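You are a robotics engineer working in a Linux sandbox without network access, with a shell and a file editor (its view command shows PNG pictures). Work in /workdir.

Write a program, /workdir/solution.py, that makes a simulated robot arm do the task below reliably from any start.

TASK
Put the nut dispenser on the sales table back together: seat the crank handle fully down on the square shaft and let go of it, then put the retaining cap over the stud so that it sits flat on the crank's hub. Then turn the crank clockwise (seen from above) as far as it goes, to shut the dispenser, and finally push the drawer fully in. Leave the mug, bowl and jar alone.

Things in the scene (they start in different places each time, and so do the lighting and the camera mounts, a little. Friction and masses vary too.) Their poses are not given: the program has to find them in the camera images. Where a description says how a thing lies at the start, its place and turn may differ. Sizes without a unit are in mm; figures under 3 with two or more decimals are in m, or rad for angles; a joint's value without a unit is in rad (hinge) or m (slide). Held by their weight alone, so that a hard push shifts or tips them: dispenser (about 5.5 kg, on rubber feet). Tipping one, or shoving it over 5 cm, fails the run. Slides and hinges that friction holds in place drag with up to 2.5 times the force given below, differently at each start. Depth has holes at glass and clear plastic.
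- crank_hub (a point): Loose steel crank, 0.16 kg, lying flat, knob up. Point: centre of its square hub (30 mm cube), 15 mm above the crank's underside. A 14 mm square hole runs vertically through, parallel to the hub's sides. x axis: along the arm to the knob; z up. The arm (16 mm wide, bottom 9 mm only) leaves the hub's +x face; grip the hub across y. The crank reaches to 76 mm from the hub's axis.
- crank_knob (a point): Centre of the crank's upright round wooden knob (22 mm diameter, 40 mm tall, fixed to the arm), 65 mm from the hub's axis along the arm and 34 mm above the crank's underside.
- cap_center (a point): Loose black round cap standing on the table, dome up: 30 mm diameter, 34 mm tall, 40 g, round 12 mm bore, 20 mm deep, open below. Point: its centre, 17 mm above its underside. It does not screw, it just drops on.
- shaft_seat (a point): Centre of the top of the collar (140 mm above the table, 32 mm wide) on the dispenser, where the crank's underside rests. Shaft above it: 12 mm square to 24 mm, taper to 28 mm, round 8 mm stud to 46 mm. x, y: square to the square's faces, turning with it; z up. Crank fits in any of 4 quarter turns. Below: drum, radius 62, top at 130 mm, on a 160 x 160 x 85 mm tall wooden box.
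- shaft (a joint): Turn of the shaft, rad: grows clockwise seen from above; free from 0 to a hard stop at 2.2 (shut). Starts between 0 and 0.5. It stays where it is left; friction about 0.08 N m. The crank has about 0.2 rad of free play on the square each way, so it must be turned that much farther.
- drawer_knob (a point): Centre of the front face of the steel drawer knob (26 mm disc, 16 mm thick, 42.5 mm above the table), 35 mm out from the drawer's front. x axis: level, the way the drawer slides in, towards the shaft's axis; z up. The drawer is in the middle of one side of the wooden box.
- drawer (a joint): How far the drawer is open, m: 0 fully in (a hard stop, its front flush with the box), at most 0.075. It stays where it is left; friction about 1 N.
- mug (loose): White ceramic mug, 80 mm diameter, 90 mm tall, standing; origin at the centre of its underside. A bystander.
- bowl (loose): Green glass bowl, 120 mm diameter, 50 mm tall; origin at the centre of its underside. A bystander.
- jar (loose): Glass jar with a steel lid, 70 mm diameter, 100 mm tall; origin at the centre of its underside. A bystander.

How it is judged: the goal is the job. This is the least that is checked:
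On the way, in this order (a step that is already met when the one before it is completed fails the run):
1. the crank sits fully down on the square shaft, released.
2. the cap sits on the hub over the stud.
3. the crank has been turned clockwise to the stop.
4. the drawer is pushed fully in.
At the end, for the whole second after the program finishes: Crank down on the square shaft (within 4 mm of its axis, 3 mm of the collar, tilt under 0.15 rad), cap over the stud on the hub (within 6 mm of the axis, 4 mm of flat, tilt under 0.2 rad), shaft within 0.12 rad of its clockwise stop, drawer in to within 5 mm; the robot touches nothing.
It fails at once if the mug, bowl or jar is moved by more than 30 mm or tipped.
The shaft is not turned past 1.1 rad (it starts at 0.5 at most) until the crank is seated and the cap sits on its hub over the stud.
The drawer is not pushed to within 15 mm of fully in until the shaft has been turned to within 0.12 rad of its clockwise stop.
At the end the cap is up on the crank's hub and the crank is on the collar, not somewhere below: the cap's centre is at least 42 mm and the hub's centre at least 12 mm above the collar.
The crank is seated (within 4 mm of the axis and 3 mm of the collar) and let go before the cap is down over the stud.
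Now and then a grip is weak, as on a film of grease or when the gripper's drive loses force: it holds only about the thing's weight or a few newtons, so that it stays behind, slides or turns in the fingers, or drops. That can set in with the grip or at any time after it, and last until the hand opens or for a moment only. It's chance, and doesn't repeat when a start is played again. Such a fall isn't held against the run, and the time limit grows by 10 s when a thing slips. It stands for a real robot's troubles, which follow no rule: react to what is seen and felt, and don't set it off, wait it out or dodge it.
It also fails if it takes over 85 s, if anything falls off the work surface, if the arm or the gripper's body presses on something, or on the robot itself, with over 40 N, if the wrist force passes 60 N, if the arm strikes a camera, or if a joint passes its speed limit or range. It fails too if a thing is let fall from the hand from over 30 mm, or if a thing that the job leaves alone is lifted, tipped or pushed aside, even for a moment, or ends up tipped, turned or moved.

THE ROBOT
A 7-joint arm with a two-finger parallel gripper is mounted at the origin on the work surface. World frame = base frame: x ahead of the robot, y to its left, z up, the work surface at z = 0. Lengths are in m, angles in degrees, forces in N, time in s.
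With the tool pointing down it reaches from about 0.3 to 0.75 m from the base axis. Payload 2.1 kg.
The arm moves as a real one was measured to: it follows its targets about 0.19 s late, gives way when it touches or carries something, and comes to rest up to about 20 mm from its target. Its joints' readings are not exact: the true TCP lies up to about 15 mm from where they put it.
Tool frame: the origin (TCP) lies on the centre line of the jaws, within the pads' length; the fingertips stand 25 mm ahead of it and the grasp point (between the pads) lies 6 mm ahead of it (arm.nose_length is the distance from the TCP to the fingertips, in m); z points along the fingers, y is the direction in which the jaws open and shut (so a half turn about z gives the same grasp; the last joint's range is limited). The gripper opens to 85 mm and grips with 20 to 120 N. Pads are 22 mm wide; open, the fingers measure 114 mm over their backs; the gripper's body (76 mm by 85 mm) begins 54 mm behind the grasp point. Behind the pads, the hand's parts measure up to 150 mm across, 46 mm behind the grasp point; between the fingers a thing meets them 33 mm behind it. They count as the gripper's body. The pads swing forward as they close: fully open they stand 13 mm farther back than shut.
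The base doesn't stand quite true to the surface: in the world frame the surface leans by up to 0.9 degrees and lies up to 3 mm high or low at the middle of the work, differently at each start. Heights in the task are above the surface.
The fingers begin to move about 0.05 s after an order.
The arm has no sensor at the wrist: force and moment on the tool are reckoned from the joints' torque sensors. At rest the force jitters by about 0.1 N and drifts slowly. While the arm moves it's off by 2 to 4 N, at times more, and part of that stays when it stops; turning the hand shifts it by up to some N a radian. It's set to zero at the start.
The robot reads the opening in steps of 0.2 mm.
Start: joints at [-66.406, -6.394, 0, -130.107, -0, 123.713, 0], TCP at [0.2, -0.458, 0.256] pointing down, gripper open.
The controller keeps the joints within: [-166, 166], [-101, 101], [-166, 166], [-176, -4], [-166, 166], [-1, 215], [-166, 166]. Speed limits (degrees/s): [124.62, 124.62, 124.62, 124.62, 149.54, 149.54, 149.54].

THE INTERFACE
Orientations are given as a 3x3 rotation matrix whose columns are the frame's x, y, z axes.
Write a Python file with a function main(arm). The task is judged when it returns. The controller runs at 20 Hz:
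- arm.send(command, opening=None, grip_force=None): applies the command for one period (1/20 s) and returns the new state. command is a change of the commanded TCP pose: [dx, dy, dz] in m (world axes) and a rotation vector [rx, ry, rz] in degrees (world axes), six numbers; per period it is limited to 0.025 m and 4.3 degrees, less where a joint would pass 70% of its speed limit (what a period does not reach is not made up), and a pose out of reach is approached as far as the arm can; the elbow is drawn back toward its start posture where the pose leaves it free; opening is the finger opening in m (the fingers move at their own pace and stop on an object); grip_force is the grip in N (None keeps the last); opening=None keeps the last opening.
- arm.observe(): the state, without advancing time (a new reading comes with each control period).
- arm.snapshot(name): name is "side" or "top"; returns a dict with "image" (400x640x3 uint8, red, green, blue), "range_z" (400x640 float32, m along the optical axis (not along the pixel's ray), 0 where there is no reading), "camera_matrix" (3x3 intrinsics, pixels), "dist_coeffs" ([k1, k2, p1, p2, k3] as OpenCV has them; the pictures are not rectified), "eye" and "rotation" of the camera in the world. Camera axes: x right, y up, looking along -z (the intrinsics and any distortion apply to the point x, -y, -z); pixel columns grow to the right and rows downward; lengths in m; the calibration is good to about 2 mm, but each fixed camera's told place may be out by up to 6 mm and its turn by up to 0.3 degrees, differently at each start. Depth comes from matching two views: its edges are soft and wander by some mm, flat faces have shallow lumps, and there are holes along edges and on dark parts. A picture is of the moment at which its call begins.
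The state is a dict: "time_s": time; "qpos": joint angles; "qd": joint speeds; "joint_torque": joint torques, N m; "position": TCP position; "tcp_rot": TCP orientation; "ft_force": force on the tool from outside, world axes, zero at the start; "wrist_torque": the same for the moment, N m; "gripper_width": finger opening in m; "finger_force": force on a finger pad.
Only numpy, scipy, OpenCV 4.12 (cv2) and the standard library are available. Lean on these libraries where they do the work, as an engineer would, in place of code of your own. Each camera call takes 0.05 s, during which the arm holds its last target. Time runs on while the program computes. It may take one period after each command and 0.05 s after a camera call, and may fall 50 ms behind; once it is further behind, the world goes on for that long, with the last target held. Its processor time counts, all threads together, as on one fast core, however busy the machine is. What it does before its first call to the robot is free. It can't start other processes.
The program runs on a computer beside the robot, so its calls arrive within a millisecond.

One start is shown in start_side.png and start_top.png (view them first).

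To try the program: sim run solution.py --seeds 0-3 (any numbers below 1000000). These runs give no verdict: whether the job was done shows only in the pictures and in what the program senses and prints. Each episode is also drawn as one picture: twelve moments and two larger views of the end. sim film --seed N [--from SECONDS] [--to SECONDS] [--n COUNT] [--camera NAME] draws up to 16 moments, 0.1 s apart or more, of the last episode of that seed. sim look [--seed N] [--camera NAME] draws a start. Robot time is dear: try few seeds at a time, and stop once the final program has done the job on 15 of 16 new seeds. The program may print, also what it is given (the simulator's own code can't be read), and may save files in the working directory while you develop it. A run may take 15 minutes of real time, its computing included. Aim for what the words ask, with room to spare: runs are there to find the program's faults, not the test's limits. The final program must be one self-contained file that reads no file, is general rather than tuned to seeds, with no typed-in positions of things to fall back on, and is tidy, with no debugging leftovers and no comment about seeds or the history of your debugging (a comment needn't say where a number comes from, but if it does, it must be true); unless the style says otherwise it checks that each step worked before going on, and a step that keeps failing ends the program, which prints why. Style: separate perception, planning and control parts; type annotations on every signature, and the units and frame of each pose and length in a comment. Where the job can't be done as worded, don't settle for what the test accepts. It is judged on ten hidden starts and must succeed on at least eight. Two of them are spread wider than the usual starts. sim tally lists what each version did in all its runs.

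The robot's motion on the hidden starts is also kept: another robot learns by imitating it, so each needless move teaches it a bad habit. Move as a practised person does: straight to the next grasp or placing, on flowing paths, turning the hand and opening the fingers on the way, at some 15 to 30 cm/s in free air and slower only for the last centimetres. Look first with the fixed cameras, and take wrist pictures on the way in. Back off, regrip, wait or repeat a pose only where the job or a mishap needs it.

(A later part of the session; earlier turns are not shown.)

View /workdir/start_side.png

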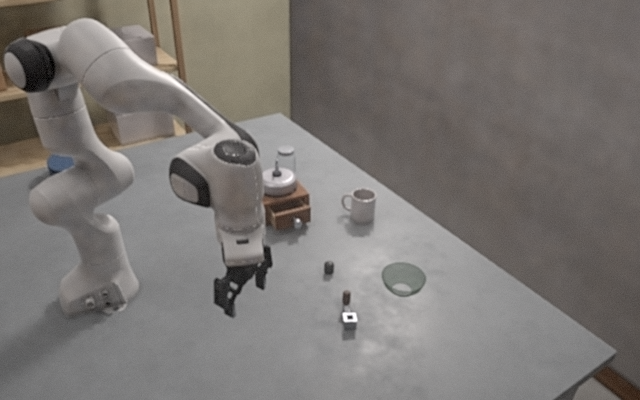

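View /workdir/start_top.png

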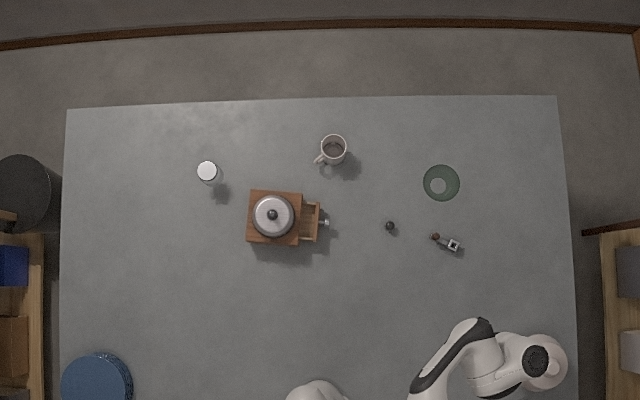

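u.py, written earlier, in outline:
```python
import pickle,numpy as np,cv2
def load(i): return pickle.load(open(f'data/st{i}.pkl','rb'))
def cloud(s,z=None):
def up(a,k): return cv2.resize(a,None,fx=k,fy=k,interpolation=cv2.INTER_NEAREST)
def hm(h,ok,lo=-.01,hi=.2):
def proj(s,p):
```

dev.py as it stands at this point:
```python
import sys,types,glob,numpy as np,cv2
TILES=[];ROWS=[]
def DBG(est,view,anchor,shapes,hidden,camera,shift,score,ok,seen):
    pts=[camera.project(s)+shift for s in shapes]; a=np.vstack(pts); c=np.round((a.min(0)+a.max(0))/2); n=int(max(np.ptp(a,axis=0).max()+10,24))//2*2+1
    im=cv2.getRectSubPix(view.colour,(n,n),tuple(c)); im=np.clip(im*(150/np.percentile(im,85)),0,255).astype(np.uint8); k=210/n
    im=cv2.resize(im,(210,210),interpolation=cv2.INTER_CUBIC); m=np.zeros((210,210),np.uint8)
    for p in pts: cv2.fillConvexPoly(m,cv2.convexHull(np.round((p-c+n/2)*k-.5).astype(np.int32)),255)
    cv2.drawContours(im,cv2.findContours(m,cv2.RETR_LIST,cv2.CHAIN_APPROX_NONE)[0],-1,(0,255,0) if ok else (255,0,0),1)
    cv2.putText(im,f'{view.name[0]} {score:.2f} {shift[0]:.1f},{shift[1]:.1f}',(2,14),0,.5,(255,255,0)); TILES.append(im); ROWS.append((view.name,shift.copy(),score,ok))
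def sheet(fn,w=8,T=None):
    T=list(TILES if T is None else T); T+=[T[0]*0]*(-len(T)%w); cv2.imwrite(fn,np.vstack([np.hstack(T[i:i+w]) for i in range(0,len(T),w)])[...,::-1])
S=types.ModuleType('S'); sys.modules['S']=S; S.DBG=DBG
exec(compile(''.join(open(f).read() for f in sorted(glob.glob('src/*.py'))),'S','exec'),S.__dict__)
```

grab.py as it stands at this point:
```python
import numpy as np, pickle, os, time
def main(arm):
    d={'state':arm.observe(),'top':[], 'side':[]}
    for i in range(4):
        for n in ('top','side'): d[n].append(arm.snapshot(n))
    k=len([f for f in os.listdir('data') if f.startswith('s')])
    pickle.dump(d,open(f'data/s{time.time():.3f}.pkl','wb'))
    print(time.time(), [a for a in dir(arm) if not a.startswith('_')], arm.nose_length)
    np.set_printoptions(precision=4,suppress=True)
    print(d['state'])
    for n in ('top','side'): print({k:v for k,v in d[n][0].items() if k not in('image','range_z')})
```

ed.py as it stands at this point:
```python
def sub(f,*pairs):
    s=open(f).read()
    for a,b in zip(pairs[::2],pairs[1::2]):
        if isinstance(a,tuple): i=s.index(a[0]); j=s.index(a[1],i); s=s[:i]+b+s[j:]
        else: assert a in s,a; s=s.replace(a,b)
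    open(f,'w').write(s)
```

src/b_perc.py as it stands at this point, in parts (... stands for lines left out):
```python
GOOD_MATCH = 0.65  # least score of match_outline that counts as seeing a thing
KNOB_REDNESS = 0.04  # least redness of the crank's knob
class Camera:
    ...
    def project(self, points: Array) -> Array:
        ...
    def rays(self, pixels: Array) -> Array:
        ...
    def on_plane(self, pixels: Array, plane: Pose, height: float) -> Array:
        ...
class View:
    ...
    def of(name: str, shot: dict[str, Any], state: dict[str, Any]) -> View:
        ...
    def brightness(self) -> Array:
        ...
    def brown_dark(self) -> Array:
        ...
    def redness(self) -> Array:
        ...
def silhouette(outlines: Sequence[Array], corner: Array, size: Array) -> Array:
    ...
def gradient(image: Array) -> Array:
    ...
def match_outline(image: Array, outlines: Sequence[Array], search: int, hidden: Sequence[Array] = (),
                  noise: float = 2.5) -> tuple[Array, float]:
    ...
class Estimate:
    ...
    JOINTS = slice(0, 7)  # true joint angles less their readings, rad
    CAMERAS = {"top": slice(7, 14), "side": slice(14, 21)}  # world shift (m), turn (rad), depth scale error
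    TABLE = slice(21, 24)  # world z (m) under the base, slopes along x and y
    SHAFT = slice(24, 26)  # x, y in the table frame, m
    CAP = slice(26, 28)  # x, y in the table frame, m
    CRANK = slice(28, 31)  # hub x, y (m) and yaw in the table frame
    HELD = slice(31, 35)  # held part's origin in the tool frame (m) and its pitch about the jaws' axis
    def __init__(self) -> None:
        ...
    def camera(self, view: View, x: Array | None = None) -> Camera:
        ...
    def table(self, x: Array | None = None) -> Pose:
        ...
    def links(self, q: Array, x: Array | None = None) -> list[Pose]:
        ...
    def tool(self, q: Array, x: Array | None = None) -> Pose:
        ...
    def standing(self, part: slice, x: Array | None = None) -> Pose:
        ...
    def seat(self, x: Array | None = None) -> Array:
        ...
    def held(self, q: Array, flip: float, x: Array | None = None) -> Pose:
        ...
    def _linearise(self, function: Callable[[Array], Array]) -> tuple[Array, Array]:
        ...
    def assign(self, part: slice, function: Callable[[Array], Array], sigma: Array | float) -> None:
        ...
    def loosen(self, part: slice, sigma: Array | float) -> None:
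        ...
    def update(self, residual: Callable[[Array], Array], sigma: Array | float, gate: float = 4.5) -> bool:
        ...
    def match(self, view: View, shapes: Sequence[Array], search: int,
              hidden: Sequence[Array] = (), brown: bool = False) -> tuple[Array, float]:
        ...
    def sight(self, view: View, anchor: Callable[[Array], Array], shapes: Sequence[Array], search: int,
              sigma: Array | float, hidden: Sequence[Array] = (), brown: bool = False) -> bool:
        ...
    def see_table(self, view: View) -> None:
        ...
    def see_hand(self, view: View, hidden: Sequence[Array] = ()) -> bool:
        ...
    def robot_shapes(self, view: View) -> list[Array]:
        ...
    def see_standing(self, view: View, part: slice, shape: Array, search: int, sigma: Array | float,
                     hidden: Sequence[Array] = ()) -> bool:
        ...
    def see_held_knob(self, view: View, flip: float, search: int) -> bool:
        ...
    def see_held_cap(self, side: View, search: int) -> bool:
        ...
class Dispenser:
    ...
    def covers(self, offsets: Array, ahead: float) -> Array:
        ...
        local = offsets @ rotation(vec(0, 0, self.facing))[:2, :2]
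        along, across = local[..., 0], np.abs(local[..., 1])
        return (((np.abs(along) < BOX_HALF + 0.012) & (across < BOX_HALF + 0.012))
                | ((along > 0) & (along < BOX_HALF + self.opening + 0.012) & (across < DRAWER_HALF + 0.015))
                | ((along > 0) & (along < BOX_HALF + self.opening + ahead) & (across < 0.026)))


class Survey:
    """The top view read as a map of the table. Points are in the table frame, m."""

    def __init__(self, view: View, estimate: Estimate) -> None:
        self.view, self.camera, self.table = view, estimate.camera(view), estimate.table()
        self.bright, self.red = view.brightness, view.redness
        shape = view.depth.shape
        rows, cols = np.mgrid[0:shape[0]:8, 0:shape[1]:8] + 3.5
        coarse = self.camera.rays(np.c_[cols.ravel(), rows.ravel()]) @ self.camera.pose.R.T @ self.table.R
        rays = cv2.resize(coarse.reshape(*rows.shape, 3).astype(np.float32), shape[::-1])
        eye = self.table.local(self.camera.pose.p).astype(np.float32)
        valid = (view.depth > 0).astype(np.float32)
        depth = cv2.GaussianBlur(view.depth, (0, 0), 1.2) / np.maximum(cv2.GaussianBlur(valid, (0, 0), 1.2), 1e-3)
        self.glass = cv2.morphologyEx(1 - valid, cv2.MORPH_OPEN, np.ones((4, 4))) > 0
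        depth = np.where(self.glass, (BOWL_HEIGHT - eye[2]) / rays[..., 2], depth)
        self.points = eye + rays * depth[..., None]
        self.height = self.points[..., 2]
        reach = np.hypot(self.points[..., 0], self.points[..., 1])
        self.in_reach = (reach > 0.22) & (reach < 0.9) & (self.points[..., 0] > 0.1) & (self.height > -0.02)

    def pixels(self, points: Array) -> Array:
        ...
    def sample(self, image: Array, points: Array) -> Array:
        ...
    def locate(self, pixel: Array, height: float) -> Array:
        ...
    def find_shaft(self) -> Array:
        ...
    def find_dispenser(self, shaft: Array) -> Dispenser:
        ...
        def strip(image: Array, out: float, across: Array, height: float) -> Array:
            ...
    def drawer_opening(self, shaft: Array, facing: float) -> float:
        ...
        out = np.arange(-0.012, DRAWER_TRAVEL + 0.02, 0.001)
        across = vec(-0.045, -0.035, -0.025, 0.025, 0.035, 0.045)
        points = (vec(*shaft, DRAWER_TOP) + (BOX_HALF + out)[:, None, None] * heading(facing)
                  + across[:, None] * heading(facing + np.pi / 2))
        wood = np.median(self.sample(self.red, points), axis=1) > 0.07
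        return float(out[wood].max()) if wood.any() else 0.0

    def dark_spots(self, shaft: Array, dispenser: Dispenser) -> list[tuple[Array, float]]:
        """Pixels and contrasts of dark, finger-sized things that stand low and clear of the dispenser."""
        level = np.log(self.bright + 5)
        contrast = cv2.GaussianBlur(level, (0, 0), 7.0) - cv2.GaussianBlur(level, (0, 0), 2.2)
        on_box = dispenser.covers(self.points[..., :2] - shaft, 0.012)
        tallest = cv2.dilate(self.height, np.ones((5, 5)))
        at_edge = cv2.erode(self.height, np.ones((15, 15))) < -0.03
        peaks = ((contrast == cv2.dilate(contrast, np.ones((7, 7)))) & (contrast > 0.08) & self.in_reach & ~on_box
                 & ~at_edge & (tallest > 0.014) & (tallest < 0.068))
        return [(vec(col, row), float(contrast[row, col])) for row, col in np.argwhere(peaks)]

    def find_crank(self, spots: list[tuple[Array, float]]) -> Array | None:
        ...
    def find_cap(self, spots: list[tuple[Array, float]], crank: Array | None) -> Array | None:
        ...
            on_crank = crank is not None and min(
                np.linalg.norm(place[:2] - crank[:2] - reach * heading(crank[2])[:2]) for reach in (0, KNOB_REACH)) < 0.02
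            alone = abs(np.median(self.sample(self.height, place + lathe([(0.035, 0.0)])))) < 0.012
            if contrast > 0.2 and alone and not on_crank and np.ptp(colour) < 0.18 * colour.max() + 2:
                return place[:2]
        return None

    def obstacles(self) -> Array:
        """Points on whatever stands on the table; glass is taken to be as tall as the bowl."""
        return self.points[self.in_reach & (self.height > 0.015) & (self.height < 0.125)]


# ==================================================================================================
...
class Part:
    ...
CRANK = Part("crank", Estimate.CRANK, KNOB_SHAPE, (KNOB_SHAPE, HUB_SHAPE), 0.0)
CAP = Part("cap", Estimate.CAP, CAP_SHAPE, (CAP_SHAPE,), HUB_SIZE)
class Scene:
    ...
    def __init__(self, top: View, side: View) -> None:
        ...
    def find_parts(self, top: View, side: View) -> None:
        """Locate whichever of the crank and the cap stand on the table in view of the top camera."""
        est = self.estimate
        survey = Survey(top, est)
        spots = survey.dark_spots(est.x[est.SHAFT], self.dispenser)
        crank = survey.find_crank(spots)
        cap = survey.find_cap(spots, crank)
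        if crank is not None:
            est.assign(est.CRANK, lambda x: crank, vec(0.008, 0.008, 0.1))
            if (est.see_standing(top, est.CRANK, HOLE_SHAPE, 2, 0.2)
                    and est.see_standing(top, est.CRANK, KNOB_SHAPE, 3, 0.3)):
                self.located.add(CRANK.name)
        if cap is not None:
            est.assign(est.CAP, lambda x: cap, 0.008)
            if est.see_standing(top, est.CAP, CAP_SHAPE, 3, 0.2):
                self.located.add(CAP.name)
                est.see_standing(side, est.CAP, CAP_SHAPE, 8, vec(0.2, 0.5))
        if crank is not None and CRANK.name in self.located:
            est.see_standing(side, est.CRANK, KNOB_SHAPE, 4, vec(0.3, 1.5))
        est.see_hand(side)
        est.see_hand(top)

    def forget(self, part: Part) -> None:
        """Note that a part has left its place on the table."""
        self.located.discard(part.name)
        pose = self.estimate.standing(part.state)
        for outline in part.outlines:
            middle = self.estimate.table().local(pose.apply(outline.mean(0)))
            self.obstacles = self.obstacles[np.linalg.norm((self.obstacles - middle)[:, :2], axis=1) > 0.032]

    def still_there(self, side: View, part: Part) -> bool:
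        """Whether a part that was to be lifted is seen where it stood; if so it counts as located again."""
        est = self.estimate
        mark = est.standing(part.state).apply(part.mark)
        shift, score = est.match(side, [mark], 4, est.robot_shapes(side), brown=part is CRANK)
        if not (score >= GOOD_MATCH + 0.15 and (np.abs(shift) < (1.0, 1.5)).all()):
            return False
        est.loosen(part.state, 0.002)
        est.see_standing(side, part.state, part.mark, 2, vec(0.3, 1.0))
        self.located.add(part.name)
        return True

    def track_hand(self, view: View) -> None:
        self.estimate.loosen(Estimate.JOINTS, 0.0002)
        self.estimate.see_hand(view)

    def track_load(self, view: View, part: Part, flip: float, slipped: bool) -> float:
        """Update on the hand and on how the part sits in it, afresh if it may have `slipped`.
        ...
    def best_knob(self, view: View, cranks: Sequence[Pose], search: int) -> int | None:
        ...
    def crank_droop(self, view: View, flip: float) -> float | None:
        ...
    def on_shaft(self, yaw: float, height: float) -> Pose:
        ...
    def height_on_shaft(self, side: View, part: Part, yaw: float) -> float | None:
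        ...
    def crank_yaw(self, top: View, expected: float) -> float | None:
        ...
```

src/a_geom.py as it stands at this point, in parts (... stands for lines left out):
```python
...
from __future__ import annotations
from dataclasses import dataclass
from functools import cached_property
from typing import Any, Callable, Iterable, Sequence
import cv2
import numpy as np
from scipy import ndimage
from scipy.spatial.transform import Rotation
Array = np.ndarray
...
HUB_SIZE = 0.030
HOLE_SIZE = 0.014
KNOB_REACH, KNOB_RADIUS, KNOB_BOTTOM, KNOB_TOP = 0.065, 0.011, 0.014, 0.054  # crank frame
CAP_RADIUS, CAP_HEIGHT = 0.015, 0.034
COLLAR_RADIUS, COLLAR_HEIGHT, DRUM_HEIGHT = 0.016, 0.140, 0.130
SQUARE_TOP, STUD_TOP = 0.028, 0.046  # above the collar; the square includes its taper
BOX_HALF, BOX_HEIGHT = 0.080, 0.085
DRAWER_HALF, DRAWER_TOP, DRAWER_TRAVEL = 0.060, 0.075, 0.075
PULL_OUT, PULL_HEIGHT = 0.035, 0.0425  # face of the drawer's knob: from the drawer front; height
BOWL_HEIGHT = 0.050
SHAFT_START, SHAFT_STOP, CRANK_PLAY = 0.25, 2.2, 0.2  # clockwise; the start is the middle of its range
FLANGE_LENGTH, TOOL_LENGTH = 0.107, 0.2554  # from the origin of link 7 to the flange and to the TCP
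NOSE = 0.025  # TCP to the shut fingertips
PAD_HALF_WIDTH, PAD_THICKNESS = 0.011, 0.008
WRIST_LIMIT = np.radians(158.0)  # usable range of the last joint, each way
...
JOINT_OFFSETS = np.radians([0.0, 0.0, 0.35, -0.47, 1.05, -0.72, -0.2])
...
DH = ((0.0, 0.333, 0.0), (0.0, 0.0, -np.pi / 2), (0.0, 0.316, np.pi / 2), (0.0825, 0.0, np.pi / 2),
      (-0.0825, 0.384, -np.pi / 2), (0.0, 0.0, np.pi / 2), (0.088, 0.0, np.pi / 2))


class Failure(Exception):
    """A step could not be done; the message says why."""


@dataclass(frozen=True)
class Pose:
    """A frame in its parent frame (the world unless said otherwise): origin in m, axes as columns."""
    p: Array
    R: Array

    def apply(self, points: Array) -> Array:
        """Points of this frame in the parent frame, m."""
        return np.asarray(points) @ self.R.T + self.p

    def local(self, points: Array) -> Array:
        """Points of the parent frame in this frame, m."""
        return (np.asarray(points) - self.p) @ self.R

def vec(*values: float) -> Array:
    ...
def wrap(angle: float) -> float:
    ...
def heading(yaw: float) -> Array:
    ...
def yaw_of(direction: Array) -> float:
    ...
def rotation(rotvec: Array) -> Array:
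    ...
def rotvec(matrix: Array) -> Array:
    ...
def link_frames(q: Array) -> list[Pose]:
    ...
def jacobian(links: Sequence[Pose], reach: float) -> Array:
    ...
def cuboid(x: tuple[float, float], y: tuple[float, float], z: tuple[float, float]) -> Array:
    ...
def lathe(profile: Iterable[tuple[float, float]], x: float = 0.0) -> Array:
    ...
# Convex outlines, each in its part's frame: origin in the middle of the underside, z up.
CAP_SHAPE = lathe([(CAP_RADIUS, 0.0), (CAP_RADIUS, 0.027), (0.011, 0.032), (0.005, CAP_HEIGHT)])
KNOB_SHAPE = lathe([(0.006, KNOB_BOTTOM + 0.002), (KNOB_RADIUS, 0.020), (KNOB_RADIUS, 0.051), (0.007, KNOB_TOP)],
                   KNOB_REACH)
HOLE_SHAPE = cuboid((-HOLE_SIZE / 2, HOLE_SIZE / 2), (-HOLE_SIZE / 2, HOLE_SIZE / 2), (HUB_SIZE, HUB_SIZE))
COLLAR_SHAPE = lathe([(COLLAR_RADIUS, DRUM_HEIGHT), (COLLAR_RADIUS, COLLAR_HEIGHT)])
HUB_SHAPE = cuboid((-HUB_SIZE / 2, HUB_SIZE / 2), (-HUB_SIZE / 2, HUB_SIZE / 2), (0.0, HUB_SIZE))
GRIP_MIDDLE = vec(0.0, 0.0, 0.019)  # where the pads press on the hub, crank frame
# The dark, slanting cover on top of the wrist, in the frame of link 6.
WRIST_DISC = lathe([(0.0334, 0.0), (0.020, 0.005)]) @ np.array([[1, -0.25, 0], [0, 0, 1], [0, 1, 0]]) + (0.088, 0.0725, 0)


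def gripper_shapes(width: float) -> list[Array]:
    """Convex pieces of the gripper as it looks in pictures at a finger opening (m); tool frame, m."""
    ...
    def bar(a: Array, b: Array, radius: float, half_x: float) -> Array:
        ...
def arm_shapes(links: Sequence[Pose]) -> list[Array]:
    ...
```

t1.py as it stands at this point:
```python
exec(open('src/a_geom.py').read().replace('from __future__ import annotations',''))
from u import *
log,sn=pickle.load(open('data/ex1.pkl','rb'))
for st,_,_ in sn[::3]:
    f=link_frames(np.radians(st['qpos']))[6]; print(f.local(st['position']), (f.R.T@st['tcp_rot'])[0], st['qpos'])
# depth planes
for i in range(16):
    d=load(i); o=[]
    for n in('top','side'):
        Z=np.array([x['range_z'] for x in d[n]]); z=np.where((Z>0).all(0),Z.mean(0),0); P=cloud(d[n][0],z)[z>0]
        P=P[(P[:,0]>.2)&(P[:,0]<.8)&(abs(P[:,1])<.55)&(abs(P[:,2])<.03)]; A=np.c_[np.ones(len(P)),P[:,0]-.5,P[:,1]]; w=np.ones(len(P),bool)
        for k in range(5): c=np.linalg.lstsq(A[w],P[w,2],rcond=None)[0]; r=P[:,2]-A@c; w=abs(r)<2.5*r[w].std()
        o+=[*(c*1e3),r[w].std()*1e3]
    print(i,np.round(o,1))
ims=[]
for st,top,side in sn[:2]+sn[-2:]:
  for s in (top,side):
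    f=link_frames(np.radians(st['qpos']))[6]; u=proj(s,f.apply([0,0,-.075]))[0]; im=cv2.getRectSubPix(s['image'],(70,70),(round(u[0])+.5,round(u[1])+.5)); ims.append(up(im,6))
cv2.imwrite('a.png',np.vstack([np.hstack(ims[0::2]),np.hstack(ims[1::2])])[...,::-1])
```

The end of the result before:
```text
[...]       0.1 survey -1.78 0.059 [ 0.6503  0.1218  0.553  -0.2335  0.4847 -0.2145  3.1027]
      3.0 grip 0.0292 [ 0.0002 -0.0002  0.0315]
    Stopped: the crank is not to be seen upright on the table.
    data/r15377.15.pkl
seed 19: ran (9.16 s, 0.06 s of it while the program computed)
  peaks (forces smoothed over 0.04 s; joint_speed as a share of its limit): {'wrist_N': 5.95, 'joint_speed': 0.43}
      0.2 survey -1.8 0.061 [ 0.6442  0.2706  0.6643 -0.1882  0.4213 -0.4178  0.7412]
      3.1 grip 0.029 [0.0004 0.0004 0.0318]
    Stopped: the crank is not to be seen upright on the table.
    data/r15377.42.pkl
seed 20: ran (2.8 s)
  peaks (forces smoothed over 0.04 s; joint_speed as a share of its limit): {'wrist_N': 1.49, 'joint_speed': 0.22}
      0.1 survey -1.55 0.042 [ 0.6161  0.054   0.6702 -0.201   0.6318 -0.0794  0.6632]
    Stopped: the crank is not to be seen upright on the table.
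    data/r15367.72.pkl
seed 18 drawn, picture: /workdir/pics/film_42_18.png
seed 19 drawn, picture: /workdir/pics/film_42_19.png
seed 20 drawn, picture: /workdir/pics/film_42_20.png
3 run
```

```bash
cd /workdir; cat > t13.py <<'E'
from u import *; from dev import *
ims=[]
for f,k in (('15346.90',0),('15367.72',0),('15377.15',-1),('15377.42',-1)):
    R=pickle.load(open(f'data/r{f}.pkl','rb')); s=[s for s in R['snap'] if s[0]=='top'][k][2]; ims.append(cv2.resize(s['image'][110:290,220:500],None,fx=3,fy=3,interpolation=cv2.INTER_CUBIC))
sheet('a.png',2,ims)
for f in ('15346.90','15367.72'):
    R=pickle.load(open(f'data/r{f}.pkl','rb')); sn=R['snap']; V=lambda s:S.View.of(s[0],s[2],s[1]); top=V(sn[0]); sc=S.Scene(top,V(sn[1])); sv=S.Survey(top,sc.estimate); red=cv2.GaussianBlur(sv.red,(0,0),1.5)
    for p,c in sv.dark_spots(sc.estimate.x[24:26],sc.dispenser): print(p,sv.locate(p,.03),round(c,2),round(red[int(p[1]),int(p[0])],3),round(sv.height[int(p[1]),int(p[0])],3))
    print()
sheet('b.png')
E
python3 t13.py
```

View /workdir/a.png

View /workdir/b.png

```text
[296. 132.] [0.8707 0.0431 0.03  ] 0.14 -0.007 -0.006
[316. 139.] [ 0.8455 -0.021   0.03  ] 0.36 0.026 0.006
[297. 150.] [0.8106 0.0407 0.03  ] 0.19 -0.002 0.002
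[445. 162.] [ 0.7605 -0.4335  0.03  ] 0.18 -0.09 0.05
[451. 165.] [ 0.7503 -0.4525  0.03  ] 0.18 -0.083 0.05
[430. 166.] [ 0.7483 -0.3839  0.03  ] 0.18 -0.099 0.05
[458. 178.] [ 0.7073 -0.4725  0.03  ] 0.21 -0.076 0.05
[429. 185.] [ 0.6866 -0.3771  0.03  ] 0.2 -0.09 0.05
[455. 186.] [ 0.6815 -0.461   0.03  ] 0.21 -0.075 0.05
[442. 192.] [ 0.6631 -0.4177  0.03  ] 0.22 -0.083 0.05
[366. 199.] [ 0.6462 -0.1745  0.03  ] 0.61 0.002 0.031
[385. 209.] [ 0.613  -0.2332  0.03  ] 0.58 0.095 0.039
[202. 273.] [0.4237 0.3453 0.03  ] 0.12 0.025 0.01
[ 99. 357.] [0.1573 0.6849 0.03  ] 0.18 -0.094 0.033
[106. 358.] [0.1548 0.6609 0.03  ] 0.17 -0.087 0.026
[ 71. 360.] [0.1442 0.7831 0.03  ] 0.12 -0.017 0.007
[121. 367.] [0.1276 0.6103 0.03  ] 0.11 -0.075 0.013
[125. 374.] [0.1058 0.5971 0.03  ] 0.12 -0.074 0.007

[316. 135.] [ 0.8332 -0.0442  0.03  ] 0.16 0.005 0.003
[307. 146.] [ 0.7968 -0.0153  0.03  ] 0.17 0.002 0.006
[339. 147.] [ 0.7939 -0.1178  0.03  ] 0.13 0.003 0.008
[328. 148.] [ 0.7904 -0.0825  0.03  ] 0.28 0.001 0.011
[319. 157.] [ 0.7609 -0.0535  0.03  ] 0.09 -0.002 0.009
[181. 163.] [0.7419 0.3881 0.03  ] 0.18 0.002 0.007
[314. 179.] [ 0.6896 -0.0374  0.03  ] 0.24 0.043 0.01
[413. 181.] [ 0.6841 -0.3542  0.03  ] 0.17 -0.058 0.05
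[364. 184.] [ 0.6739 -0.1962  0.03  ] 0.55 0.004 0.036
[417. 191.] [ 0.6518 -0.3662  0.03  ] 0.16 -0.041 0.05
[426. 195.] [ 0.6389 -0.3952  0.03  ] 0.16 -0.038 0.05
[401. 271.] [ 0.3985 -0.3091  0.03  ] 0.08 0.001 0.011
[408. 274.] [ 0.3889 -0.3312  0.03  ] 0.16 0.004 0.023
[399. 276.] [ 0.383  -0.3025  0.03  ] 0.08 0.001 0.008
[397. 292.] [ 0.3333 -0.2954  0.03  ] 0.28 0.033 0.041
[ 83. 346.] [0.1565 0.6948 0.03  ] 0.33 -0.113 0.035
[ 90. 348.] [0.1511 0.6711 0.03  ] 0.33 -0.117 0.042
[110. 361.] [0.1127 0.6043 0.03  ] 0.11 -0.096 0.014
```

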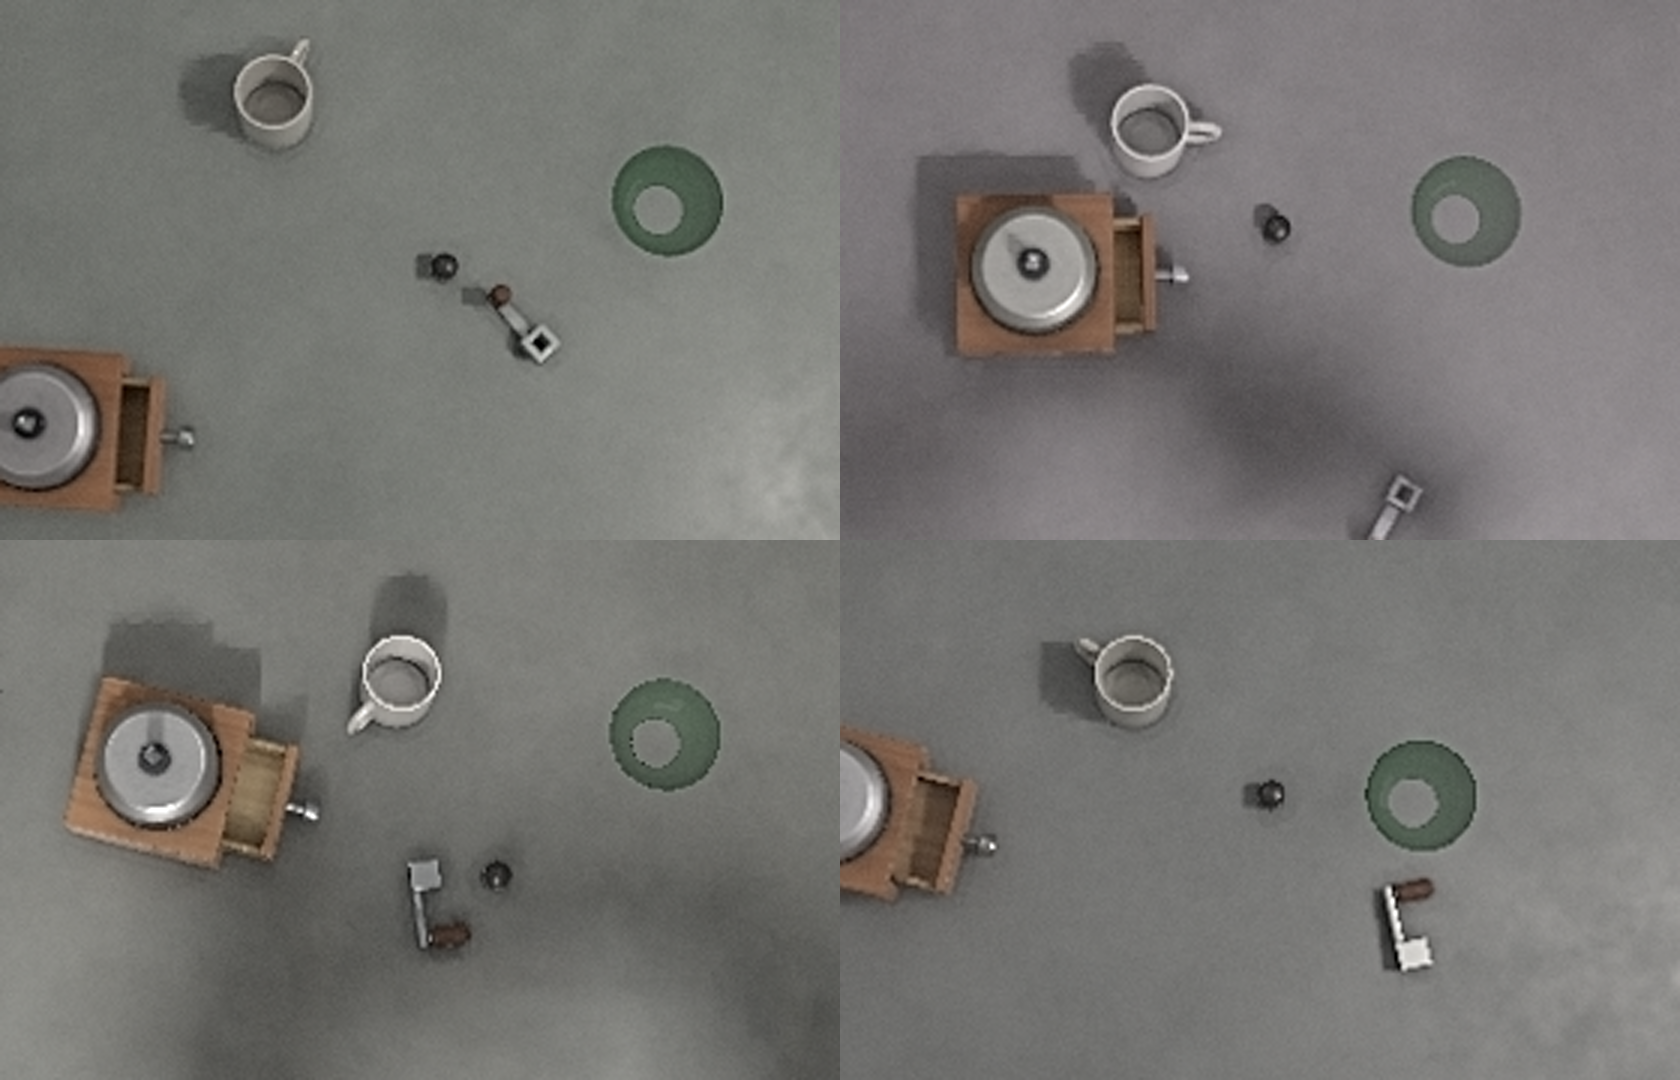

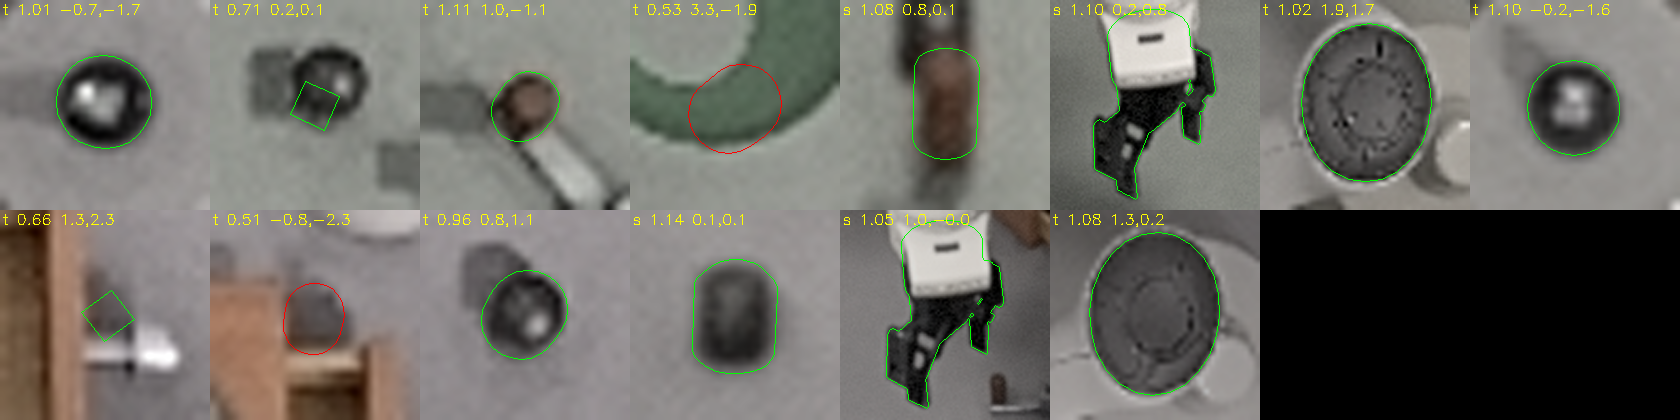

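```bash
cd /workdir; cat > grab.py <<'E'
import pickle, time
def main(arm):
    d={'state':arm.observe(),'top':[arm.snapshot('top')],'side':[arm.snapshot('side')]}
    fn=f'data/g{time.time_ns()}.pkl'; pickle.dump(d,open(fn,'wb')); print(fn)
E
sim run grab.py --seeds 100-163 | grep data/ | awk '{print $1}' > order.txt; i=100; for f in $(cat order.txt); do mv $f data/st$i.pkl; i=$((i+1)); done; wc -l order.txt
python3 - <<'E'
from ed import sub
sub('src/b_perc.py',
("    def dark_spots","    def obstacles"),'''    def spots(self, strength: Array, least: float, shaft: Array, dispenser: Dispenser) -> list[Array]:
        """Pixels where `strength` peaks over `least` on a low thing clear of the dispenser, the strongest first."""
        tallest = cv2.dilate(self.height, np.ones((5, 5)))
        at_edge = cv2.erode(self.height, np.ones((15, 15))) < -0.03
        peaks = np.argwhere((strength == cv2.dilate(strength, np.ones((9, 9)))) & (strength > least) & self.in_reach
                            & ~at_edge & (tallest > 0.012) & (tallest < 0.068))
        peaks = peaks[~dispenser.covers(self.points[tuple(peaks.T)][:, :2] - shaft, 0.012)]
        return [vec(col, row) for row, col in sorted(peaks, key=lambda peak: -strength[tuple(peak)])]

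    def brown_spots(self, shaft: Array, dispenser: Dispenser) -> list[Array]:
        return self.spots(cv2.GaussianBlur(self.red, (0, 0), 2.0), KNOB_REDNESS, shaft, dispenser)

    def shade(self, centres: Array) -> Array:
        """How much darker (log ratio) than their surroundings the rings of a hub's top around points are."""
        around = np.median(self.sample(self.level, centres[..., None, :] + lathe([(0.032, 0.0)])), axis=-1)
        return around - np.median(self.sample(self.level, centres[..., None, :] + HUB_RING), axis=-1)

    def find_crank(self, spots: Sequence[Array]) -> Array | None:
        """Hub x, y and yaw of the crank lying flat: a dark hole in a raised, pale ring near a brown spot."""
        yaws = np.radians(np.arange(0, 360, 2.0))
        arms = np.array([heading(yaw) for yaw in yaws])
        best, best_score = None, 0.35
        for pixel in spots:
            for reach in KNOB_REACH + vec(-0.005, -0.0025, 0, 0.0025, 0.005):
                hubs = self.locate(pixel, 0.045) * (1, 1, 0) - reach * arms
                rings = hubs[:, None] + HUB_RING
                hole = self.sample(self.level, hubs + (0, 0, HUB_SIZE))
                score = np.percentile(self.sample(self.level, rings), 20, axis=1) - hole
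                score -= 2 * np.maximum(self.shade(hubs) - 0.15, 0)
                score *= np.abs(self.sample(self.height, rings).mean(1) - 0.026) < 0.014
                if score.max() > best_score:
                    best, best_score = vec(*hubs[score.argmax(), :2], wrap(yaws[score.argmax()])), score.max()
        return best

    def find_fallen_crank(self, spots: Sequence[Array]) -> Fallen | None:
        """The crank on its side: a long, low brown patch, with the hub's block off to one side of its root."""
        for pixel in spots:
            col, row = pixel.astype(int)
            labels, _ = ndimage.label(cv2.GaussianBlur(self.red, (0, 0), 0.8) > 0.5 * self.red[row, col])
            patch = self.camera.on_plane(np.argwhere(labels == labels[row, col])[:, ::-1], self.table, 0.014)
            if not 30 < len(patch) < 200:
                continue
            patch = self.table.local(patch)
            knob = patch.mean(0) * (1, 1, 0)
            along = yaw_of(np.linalg.eigh(np.cov(patch[:, :2].T))[1][:, 1])
            options = [(yaw, knob - 0.020 * heading(yaw) + KNOB_REACH * heading(yaw + side))
                       for yaw in (along, along + np.pi) for side in (np.pi / 2, -np.pi / 2)]
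            rises = [min(self.sample(self.height, hub + HUB_RING).mean(), HUB_SIZE) - 0.05 * max(self.shade(hub) - 0.3, 0)
                     for _, hub in options]
            if max(rises) > 0.014:
                return Fallen(knob + (0, 0, 0.013), wrap(options[int(np.argmax(rises))][0]))
        return None

    def find_cap(self, shaft: Array, dispenser: Dispenser) -> Array | None:
        """x, y of the darkest colourless spot that stands alone and has the cap's outline."""
        contrast = cv2.GaussianBlur(self.level, (0, 0), 7.0) - cv2.GaussianBlur(self.level, (0, 0), 2.5)
        best, best_score = None, 0.9
        for pixel in self.spots(contrast, 0.12, shaft, dispenser):
            place = self.locate(pixel, 0.020) * (1, 1, 0)
            shift, score = match_outline(self.bright, [self.pixels(place + CAP_SHAPE)], 4)
            place = self.locate(self.pixels(place + (0, 0, 0.020)) + shift, 0.020) * (1, 1, 0)
            score += min(float(self.shade(place)), 0.5)
            if (score > best_score and abs(self.sample(self.red, place + HUB_RING * (0.6, 0.6, 1)).mean()) < 0.035
                    and abs(np.median(self.sample(self.height, place + lathe([(0.035, 0.0)])))) < 0.012):
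                best, best_score = place[:2], score
        return best

''',
"self.bright, self.red = view.brightness, view.redness","self.bright, self.red, self.level = view.brightness, view.redness, np.log(view.brightness + 5)",
"class Survey:",'''@dataclass(frozen=True)
class Fallen:
    """A part that lies on its side."""
    grip: Array  # middle of its round piece, table frame, m
    up_yaw: float  # of the direction that ought to point up


class Survey:''',
("        spots = survey.dark_spots","        if crank is not None:"),'''        crank = survey.find_crank(survey.brown_spots(est.x[est.SHAFT], self.dispenser))
        cap = survey.find_cap(est.x[est.SHAFT], self.dispenser)
''',
("    def still_there","    def track_hand"),'''    def find_fallen(self, top: View, side: View, part: Part) -> Fallen | None:
        """A part on its side, if the views in which find_parts has just looked for it show it so."""
        est = self.estimate
        if part is CRANK:
            survey = Survey(top, est)
            return None if part.name in self.located else survey.find_fallen_crank(
                survey.brown_spots(est.x[est.SHAFT], self.dispenser))
        if part.name not in self.located:
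            return None
        foot = est.standing(est.CAP)

        def score(shape: Array) -> float:
            return float(np.nansum([est.match(view, [foot.apply(shape)], 2, est.robot_shapes(view))[1]
                                    for view in (top, side)]))

        yaws = np.radians(np.arange(-180, 180, 15))
        lying = (CAP_SHAPE - (0, 0, CAP_HEIGHT / 2)) @ rotation(vec(0, np.pi / 2, 0)).T + (0, 0, CAP_RADIUS)
        scores = [score(lying @ rotation(vec(0, 0, yaw)).T) for yaw in yaws]
        self.dbg = (score(CAP_SHAPE), np.round(scores, 2))  #DBG
        if max(scores) < score(CAP_SHAPE):
            return None
        return Fallen(vec(*est.x[est.CAP], CAP_RADIUS), float(yaws[np.argmax(scores)]))

''')
sub('src/a_geom.py',"GRIP_MIDDLE =","HUB_RING = lathe([(0.0115, HUB_SIZE)])[::2]  # on the hub's top, around the hole\nGRIP_MIDDLE =")
E
cat > t14.py <<'E'
from u import *; from dev import *; import time
V=lambda s:S.View.of(s[0],s[2],s[1]); D=[]
for i in [*range(16),*range(100,164)]:
    d=load(i); D.append((i,*[S.View.of(n,d[n][0],d['state']) for n in('top','side')]))
for f in ('15346.90','15367.72','15377.15','15377.42','15361.43'):
    sn=pickle.load(open(f'data/r{f}.pkl','rb'))['snap']; D.append((f,V(sn[0]),V(sn[1])))
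if __name__=='__main__':
  T=[]; M=[]; X=[]; G=[]
  for i,top,side in D:
    TILES.clear(); ROWS.clear(); sc=S.Scene(top,side); e=sc.estimate; sc_=[r[2] for r in ROWS]
    if len(sc.located)<2 or not all(r[3] for r in ROWS): print(i,sc.located,np.round(sc_,2),[r[3] for r in ROWS])
    else: M.append(sc_); X.append([*e.x[24:30],np.degrees(sc.dispenser.facing),sc.dispenser.opening])
    if len(sc.located)==2: fl=sc.find_fallen(top,side,S.CAP); G.append(sc.dbg[0]-sc.dbg[1].max())
    im=np.clip(top.colour*1.2,0,255).astype(np.uint8); c=e.camera(top); pt=lambda p:tuple(c.project(p).round().astype(int).tolist())
    cv2.line(im,pt(e.standing(e.CRANK).apply([0,0,.03])),pt(e.standing(e.CRANK).apply([.065,0,.05])),(255,0,0)); cv2.circle(im,pt(e.standing(e.CAP).apply([0,0,.02])),8,(0,255,255))
    cv2.line(im,pt(e.seat()),pt(e.standing(e.SHAFT).apply(S.heading(sc.dispenser.facing)*(.115+sc.dispenser.opening)+(0,0,.0425))),(0,0,255)); im=im[130:310,200:480].copy(); cv2.putText(im,str(i),(2,12),0,.4,(255,255,0)); T.append(im)
  print(np.min(M,0),np.min(X,0),np.max(X,0),np.sort(G).round(2),sep='\n'); sheet('a.png',7,T[16:58]); sheet('b.png',7,T[58:])
  for f in ('15377.15','15377.42'):
    sn=pickle.load(open(f'data/r{f}.pkl','rb'))['snap']; sc=S.Scene(V(sn[0]),V(sn[1])); sc.forget(S.CRANK); sc.find_parts(V(sn[-2]),V(sn[-1])); print(sc.located,sc.find_fallen(V(sn[-2]),V(sn[-1]),S.CRANK))
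E
python3 t14.py
```

View /workdir/a.png

View /workdir/b.png

```text
64 order.txt
14 {'crank', 'cap'} [1.14 0.98 0.91 0.83 1.12 1.02 1.15 1.13] [True, True, True, True, True, False, True, False]
100 {'crank', 'cap'} [1.11 0.96 1.06 0.86 1.04 1.07 1.1  1.12] [True, True, True, True, True, False, True, False]
15346.90 {'cap'} [1.01 0.95 0.94 1.1  1.02] [True, True, True, True, True]
15367.72 {'cap'} [1.1  0.96 1.14 1.05 1.08] [True, True, True, True, True]
[0.9261 0.8213 0.8858 0.826  0.8519 0.7679 1.0037 0.9644]
[   0.4428   -0.0295    0.4987   -0.3643    0.3134   -0.4471 -105.        0.04  ]
[  0.7013   0.2701   0.697   -0.0773   0.6735  -0.1575 -73.       0.068 ]
[-0.05 -0.01  0.05  0.09  0.09  0.13  0.13  0.13  0.14  0.14  0.15  0.15  0.15  0.15  0.15  0.15  0.16  0.16  0.16  0.17  0.17  0.17  0.18  0.18  0.18  0.18  0.18  0.18
  0.18  0.18  0.19  0.19  0.2   0.2   0.21  0.21  0.21  0.21  0.21  0.22  0.22  0.22  0.22  0.22  0.22  0.23  0.23  0.23  0.23  0.23  0.24  0.24  0.24  0.24  0.24  0.24
  0.24  0.24  0.25  0.25  0.25  0.26  0.26  0.26  0.26  0.27  0.27  0.27  0.27  0.27  0.27  0.27  0.28  0.28  0.28  0.29  0.29  0.3   0.3   0.3   0.3   0.32  0.34]
{'cap'} Fallen(grip=array([ 0.4888, -0.1855,  0.013 ]), up_yaw=-1.3635221820668253)
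{'cap'} Fallen(grip=array([ 0.5618, -0.3392,  0.013 ]), up_yaw=-1.377865790366572)
```

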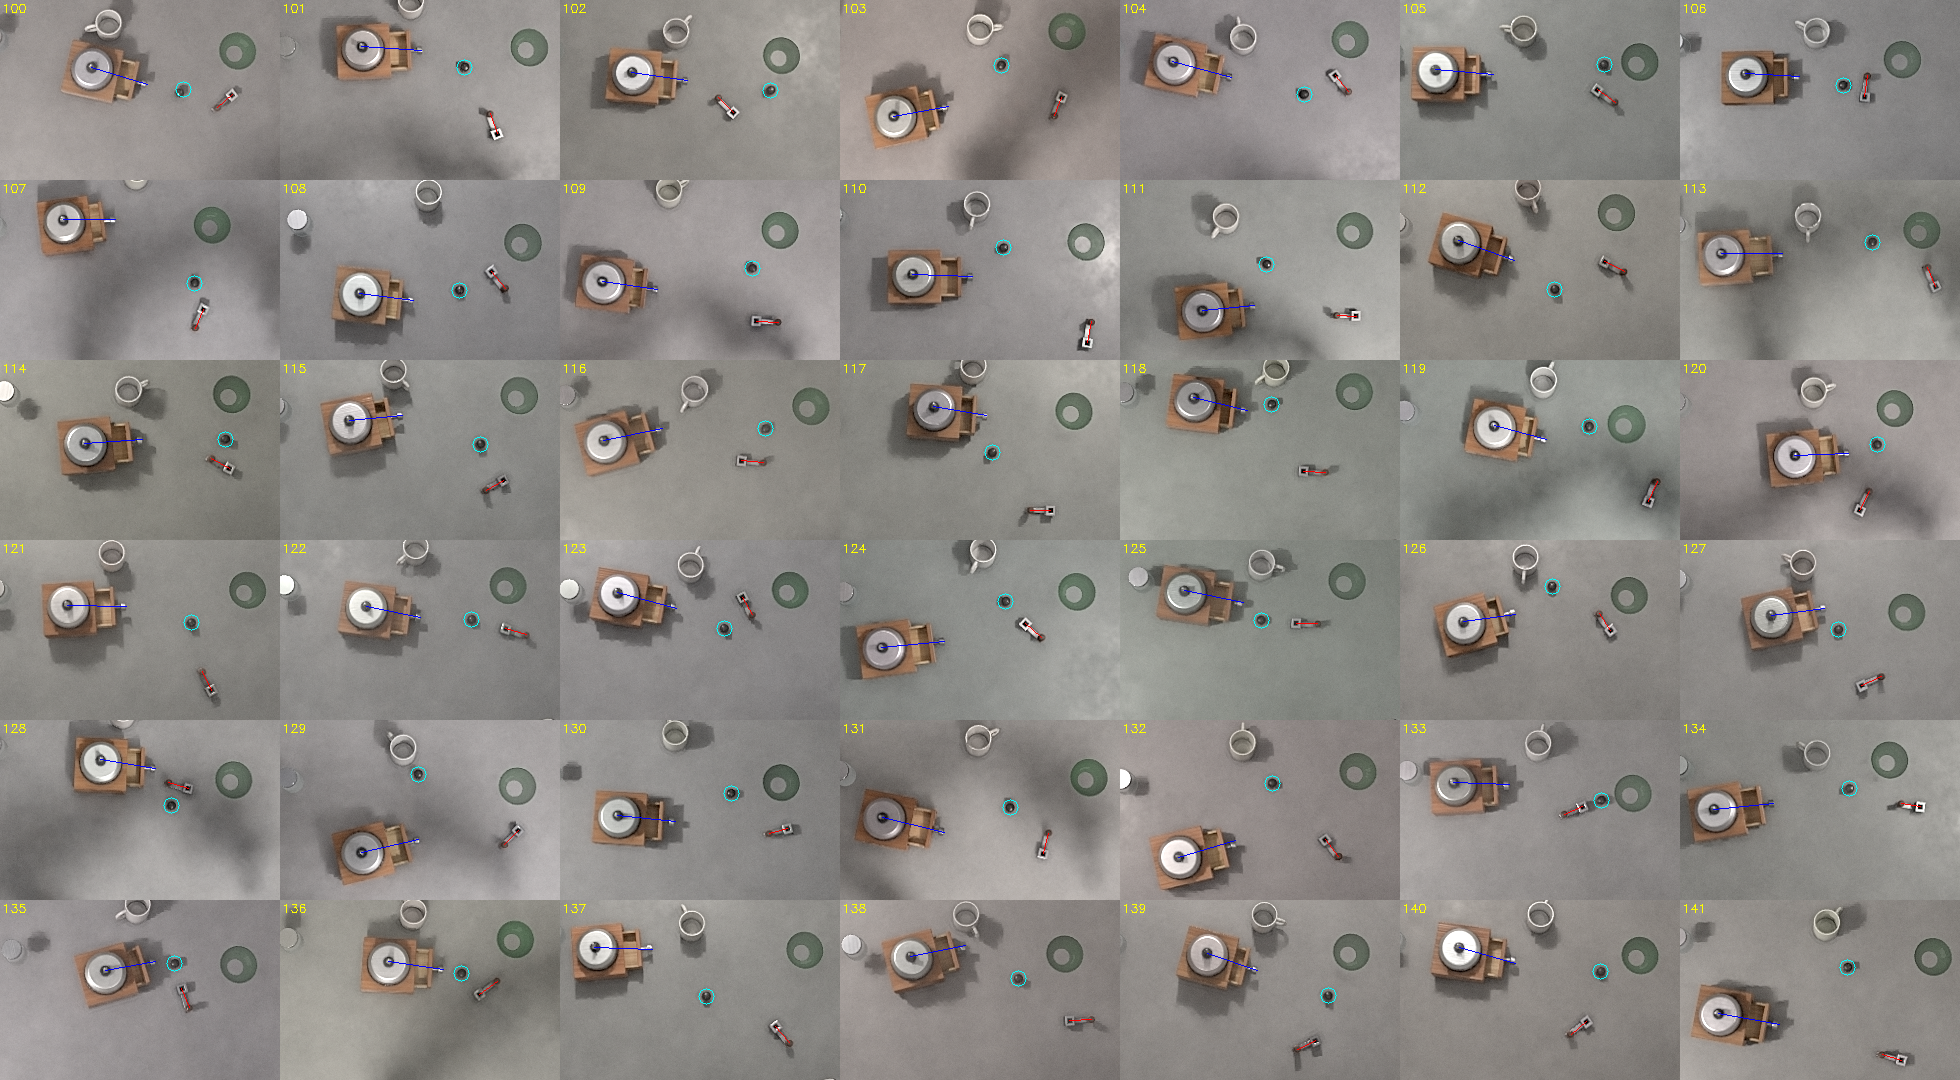

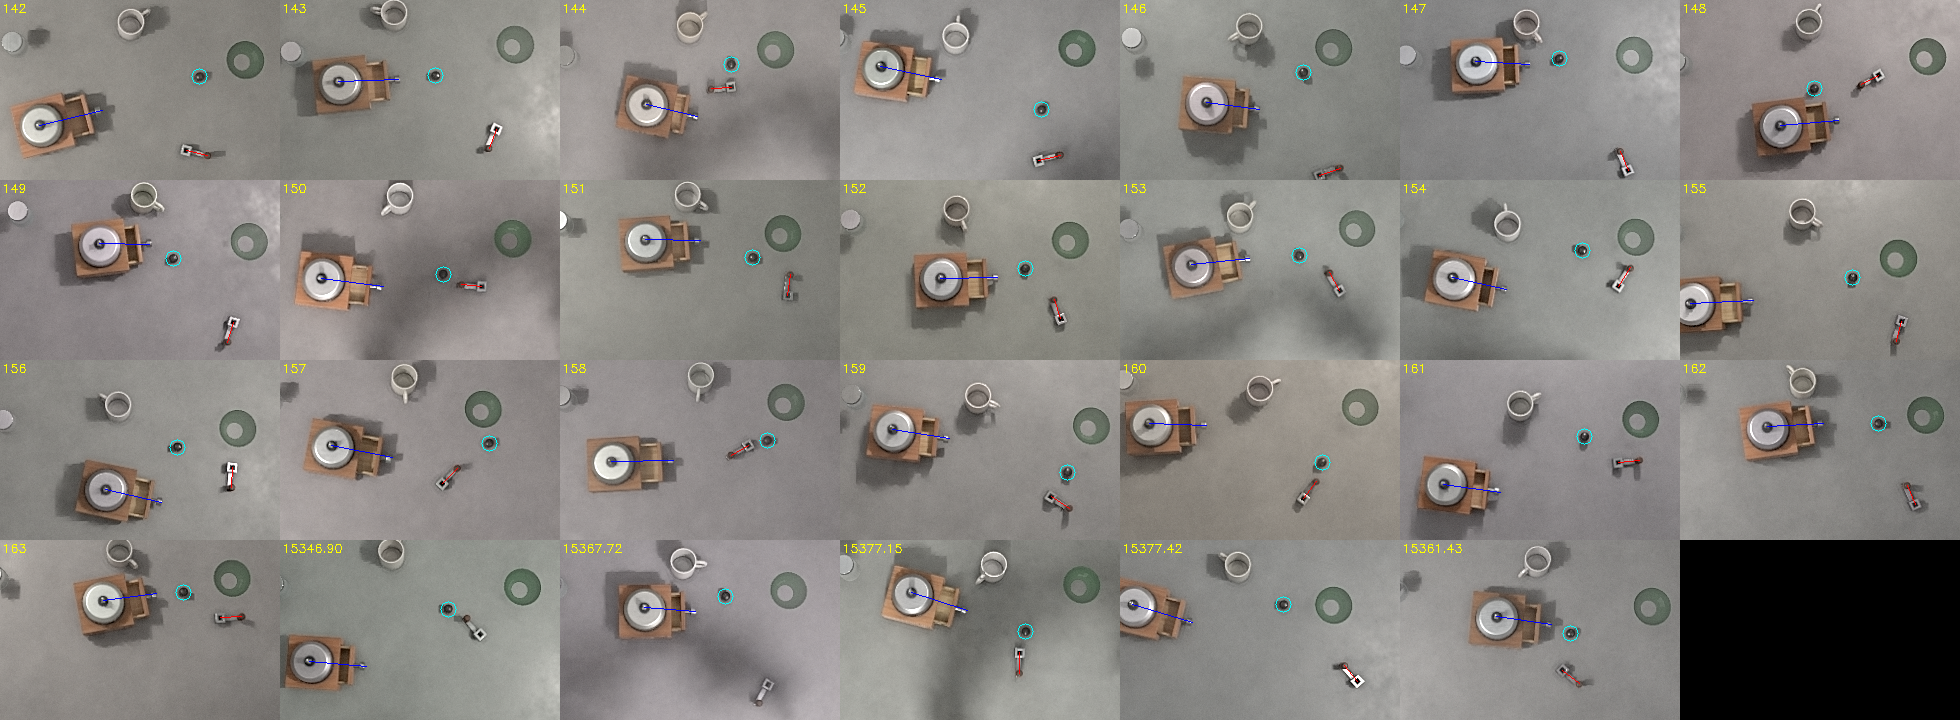

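```bash
cd /workdir; cat > t15.py <<'E'
from t14 import *
for i,top,side in D:
    if i in (14,100): sc=S.Scene(top,side)
sheet('a.png'); 
for i,top,side in D[-5:-3]:
    sc=S.Scene(top,side); sv=S.Survey(top,sc.estimate); print(sv.brown_spots(sc.estimate.x[24:26],sc.dispenser)); r=cv2.GaussianBlur(sv.red,(0,0),2.)
    u,v=(385,209) if i=='15346.90' else (397,292); print(r[v-3:v+4,u-3:u+4].max(), sv.height[v-3:v+4,u-3:u+4].max())
    for p in sv.brown_spots(sc.estimate.x[24:26],sc.dispenser):
        yaws=np.radians(np.arange(0,360,2.)); hubs=sv.locate(p,.045)*(1,1,0)-.065*np.array([S.heading(y) for y in yaws]); rings=hubs[:,None]+S.HUB_RING; s=np.percentile(sv.sample(sv.level,rings),20,axis=1)-sv.sample(sv.level,hubs+(0,0,.03))
        for k in np.argsort(-s)[:4]: print(k*2,s[k],sv.shade(hubs)[k],sv.sample(sv.height,rings).mean(1)[k])
E
python3 t15.py
```

View /workdir/a.png

```text
[array([386., 208.])]
0.08095821 0.046342492
40 3.3665383 -0.2849269 0.0072754943
42 2.8286045 -0.2928548 0.006598197
38 2.3723845 -0.24797392 0.0076157046
44 1.5791047 -0.26594687 0.005846234
[]
0.029576989 0.045723915
```

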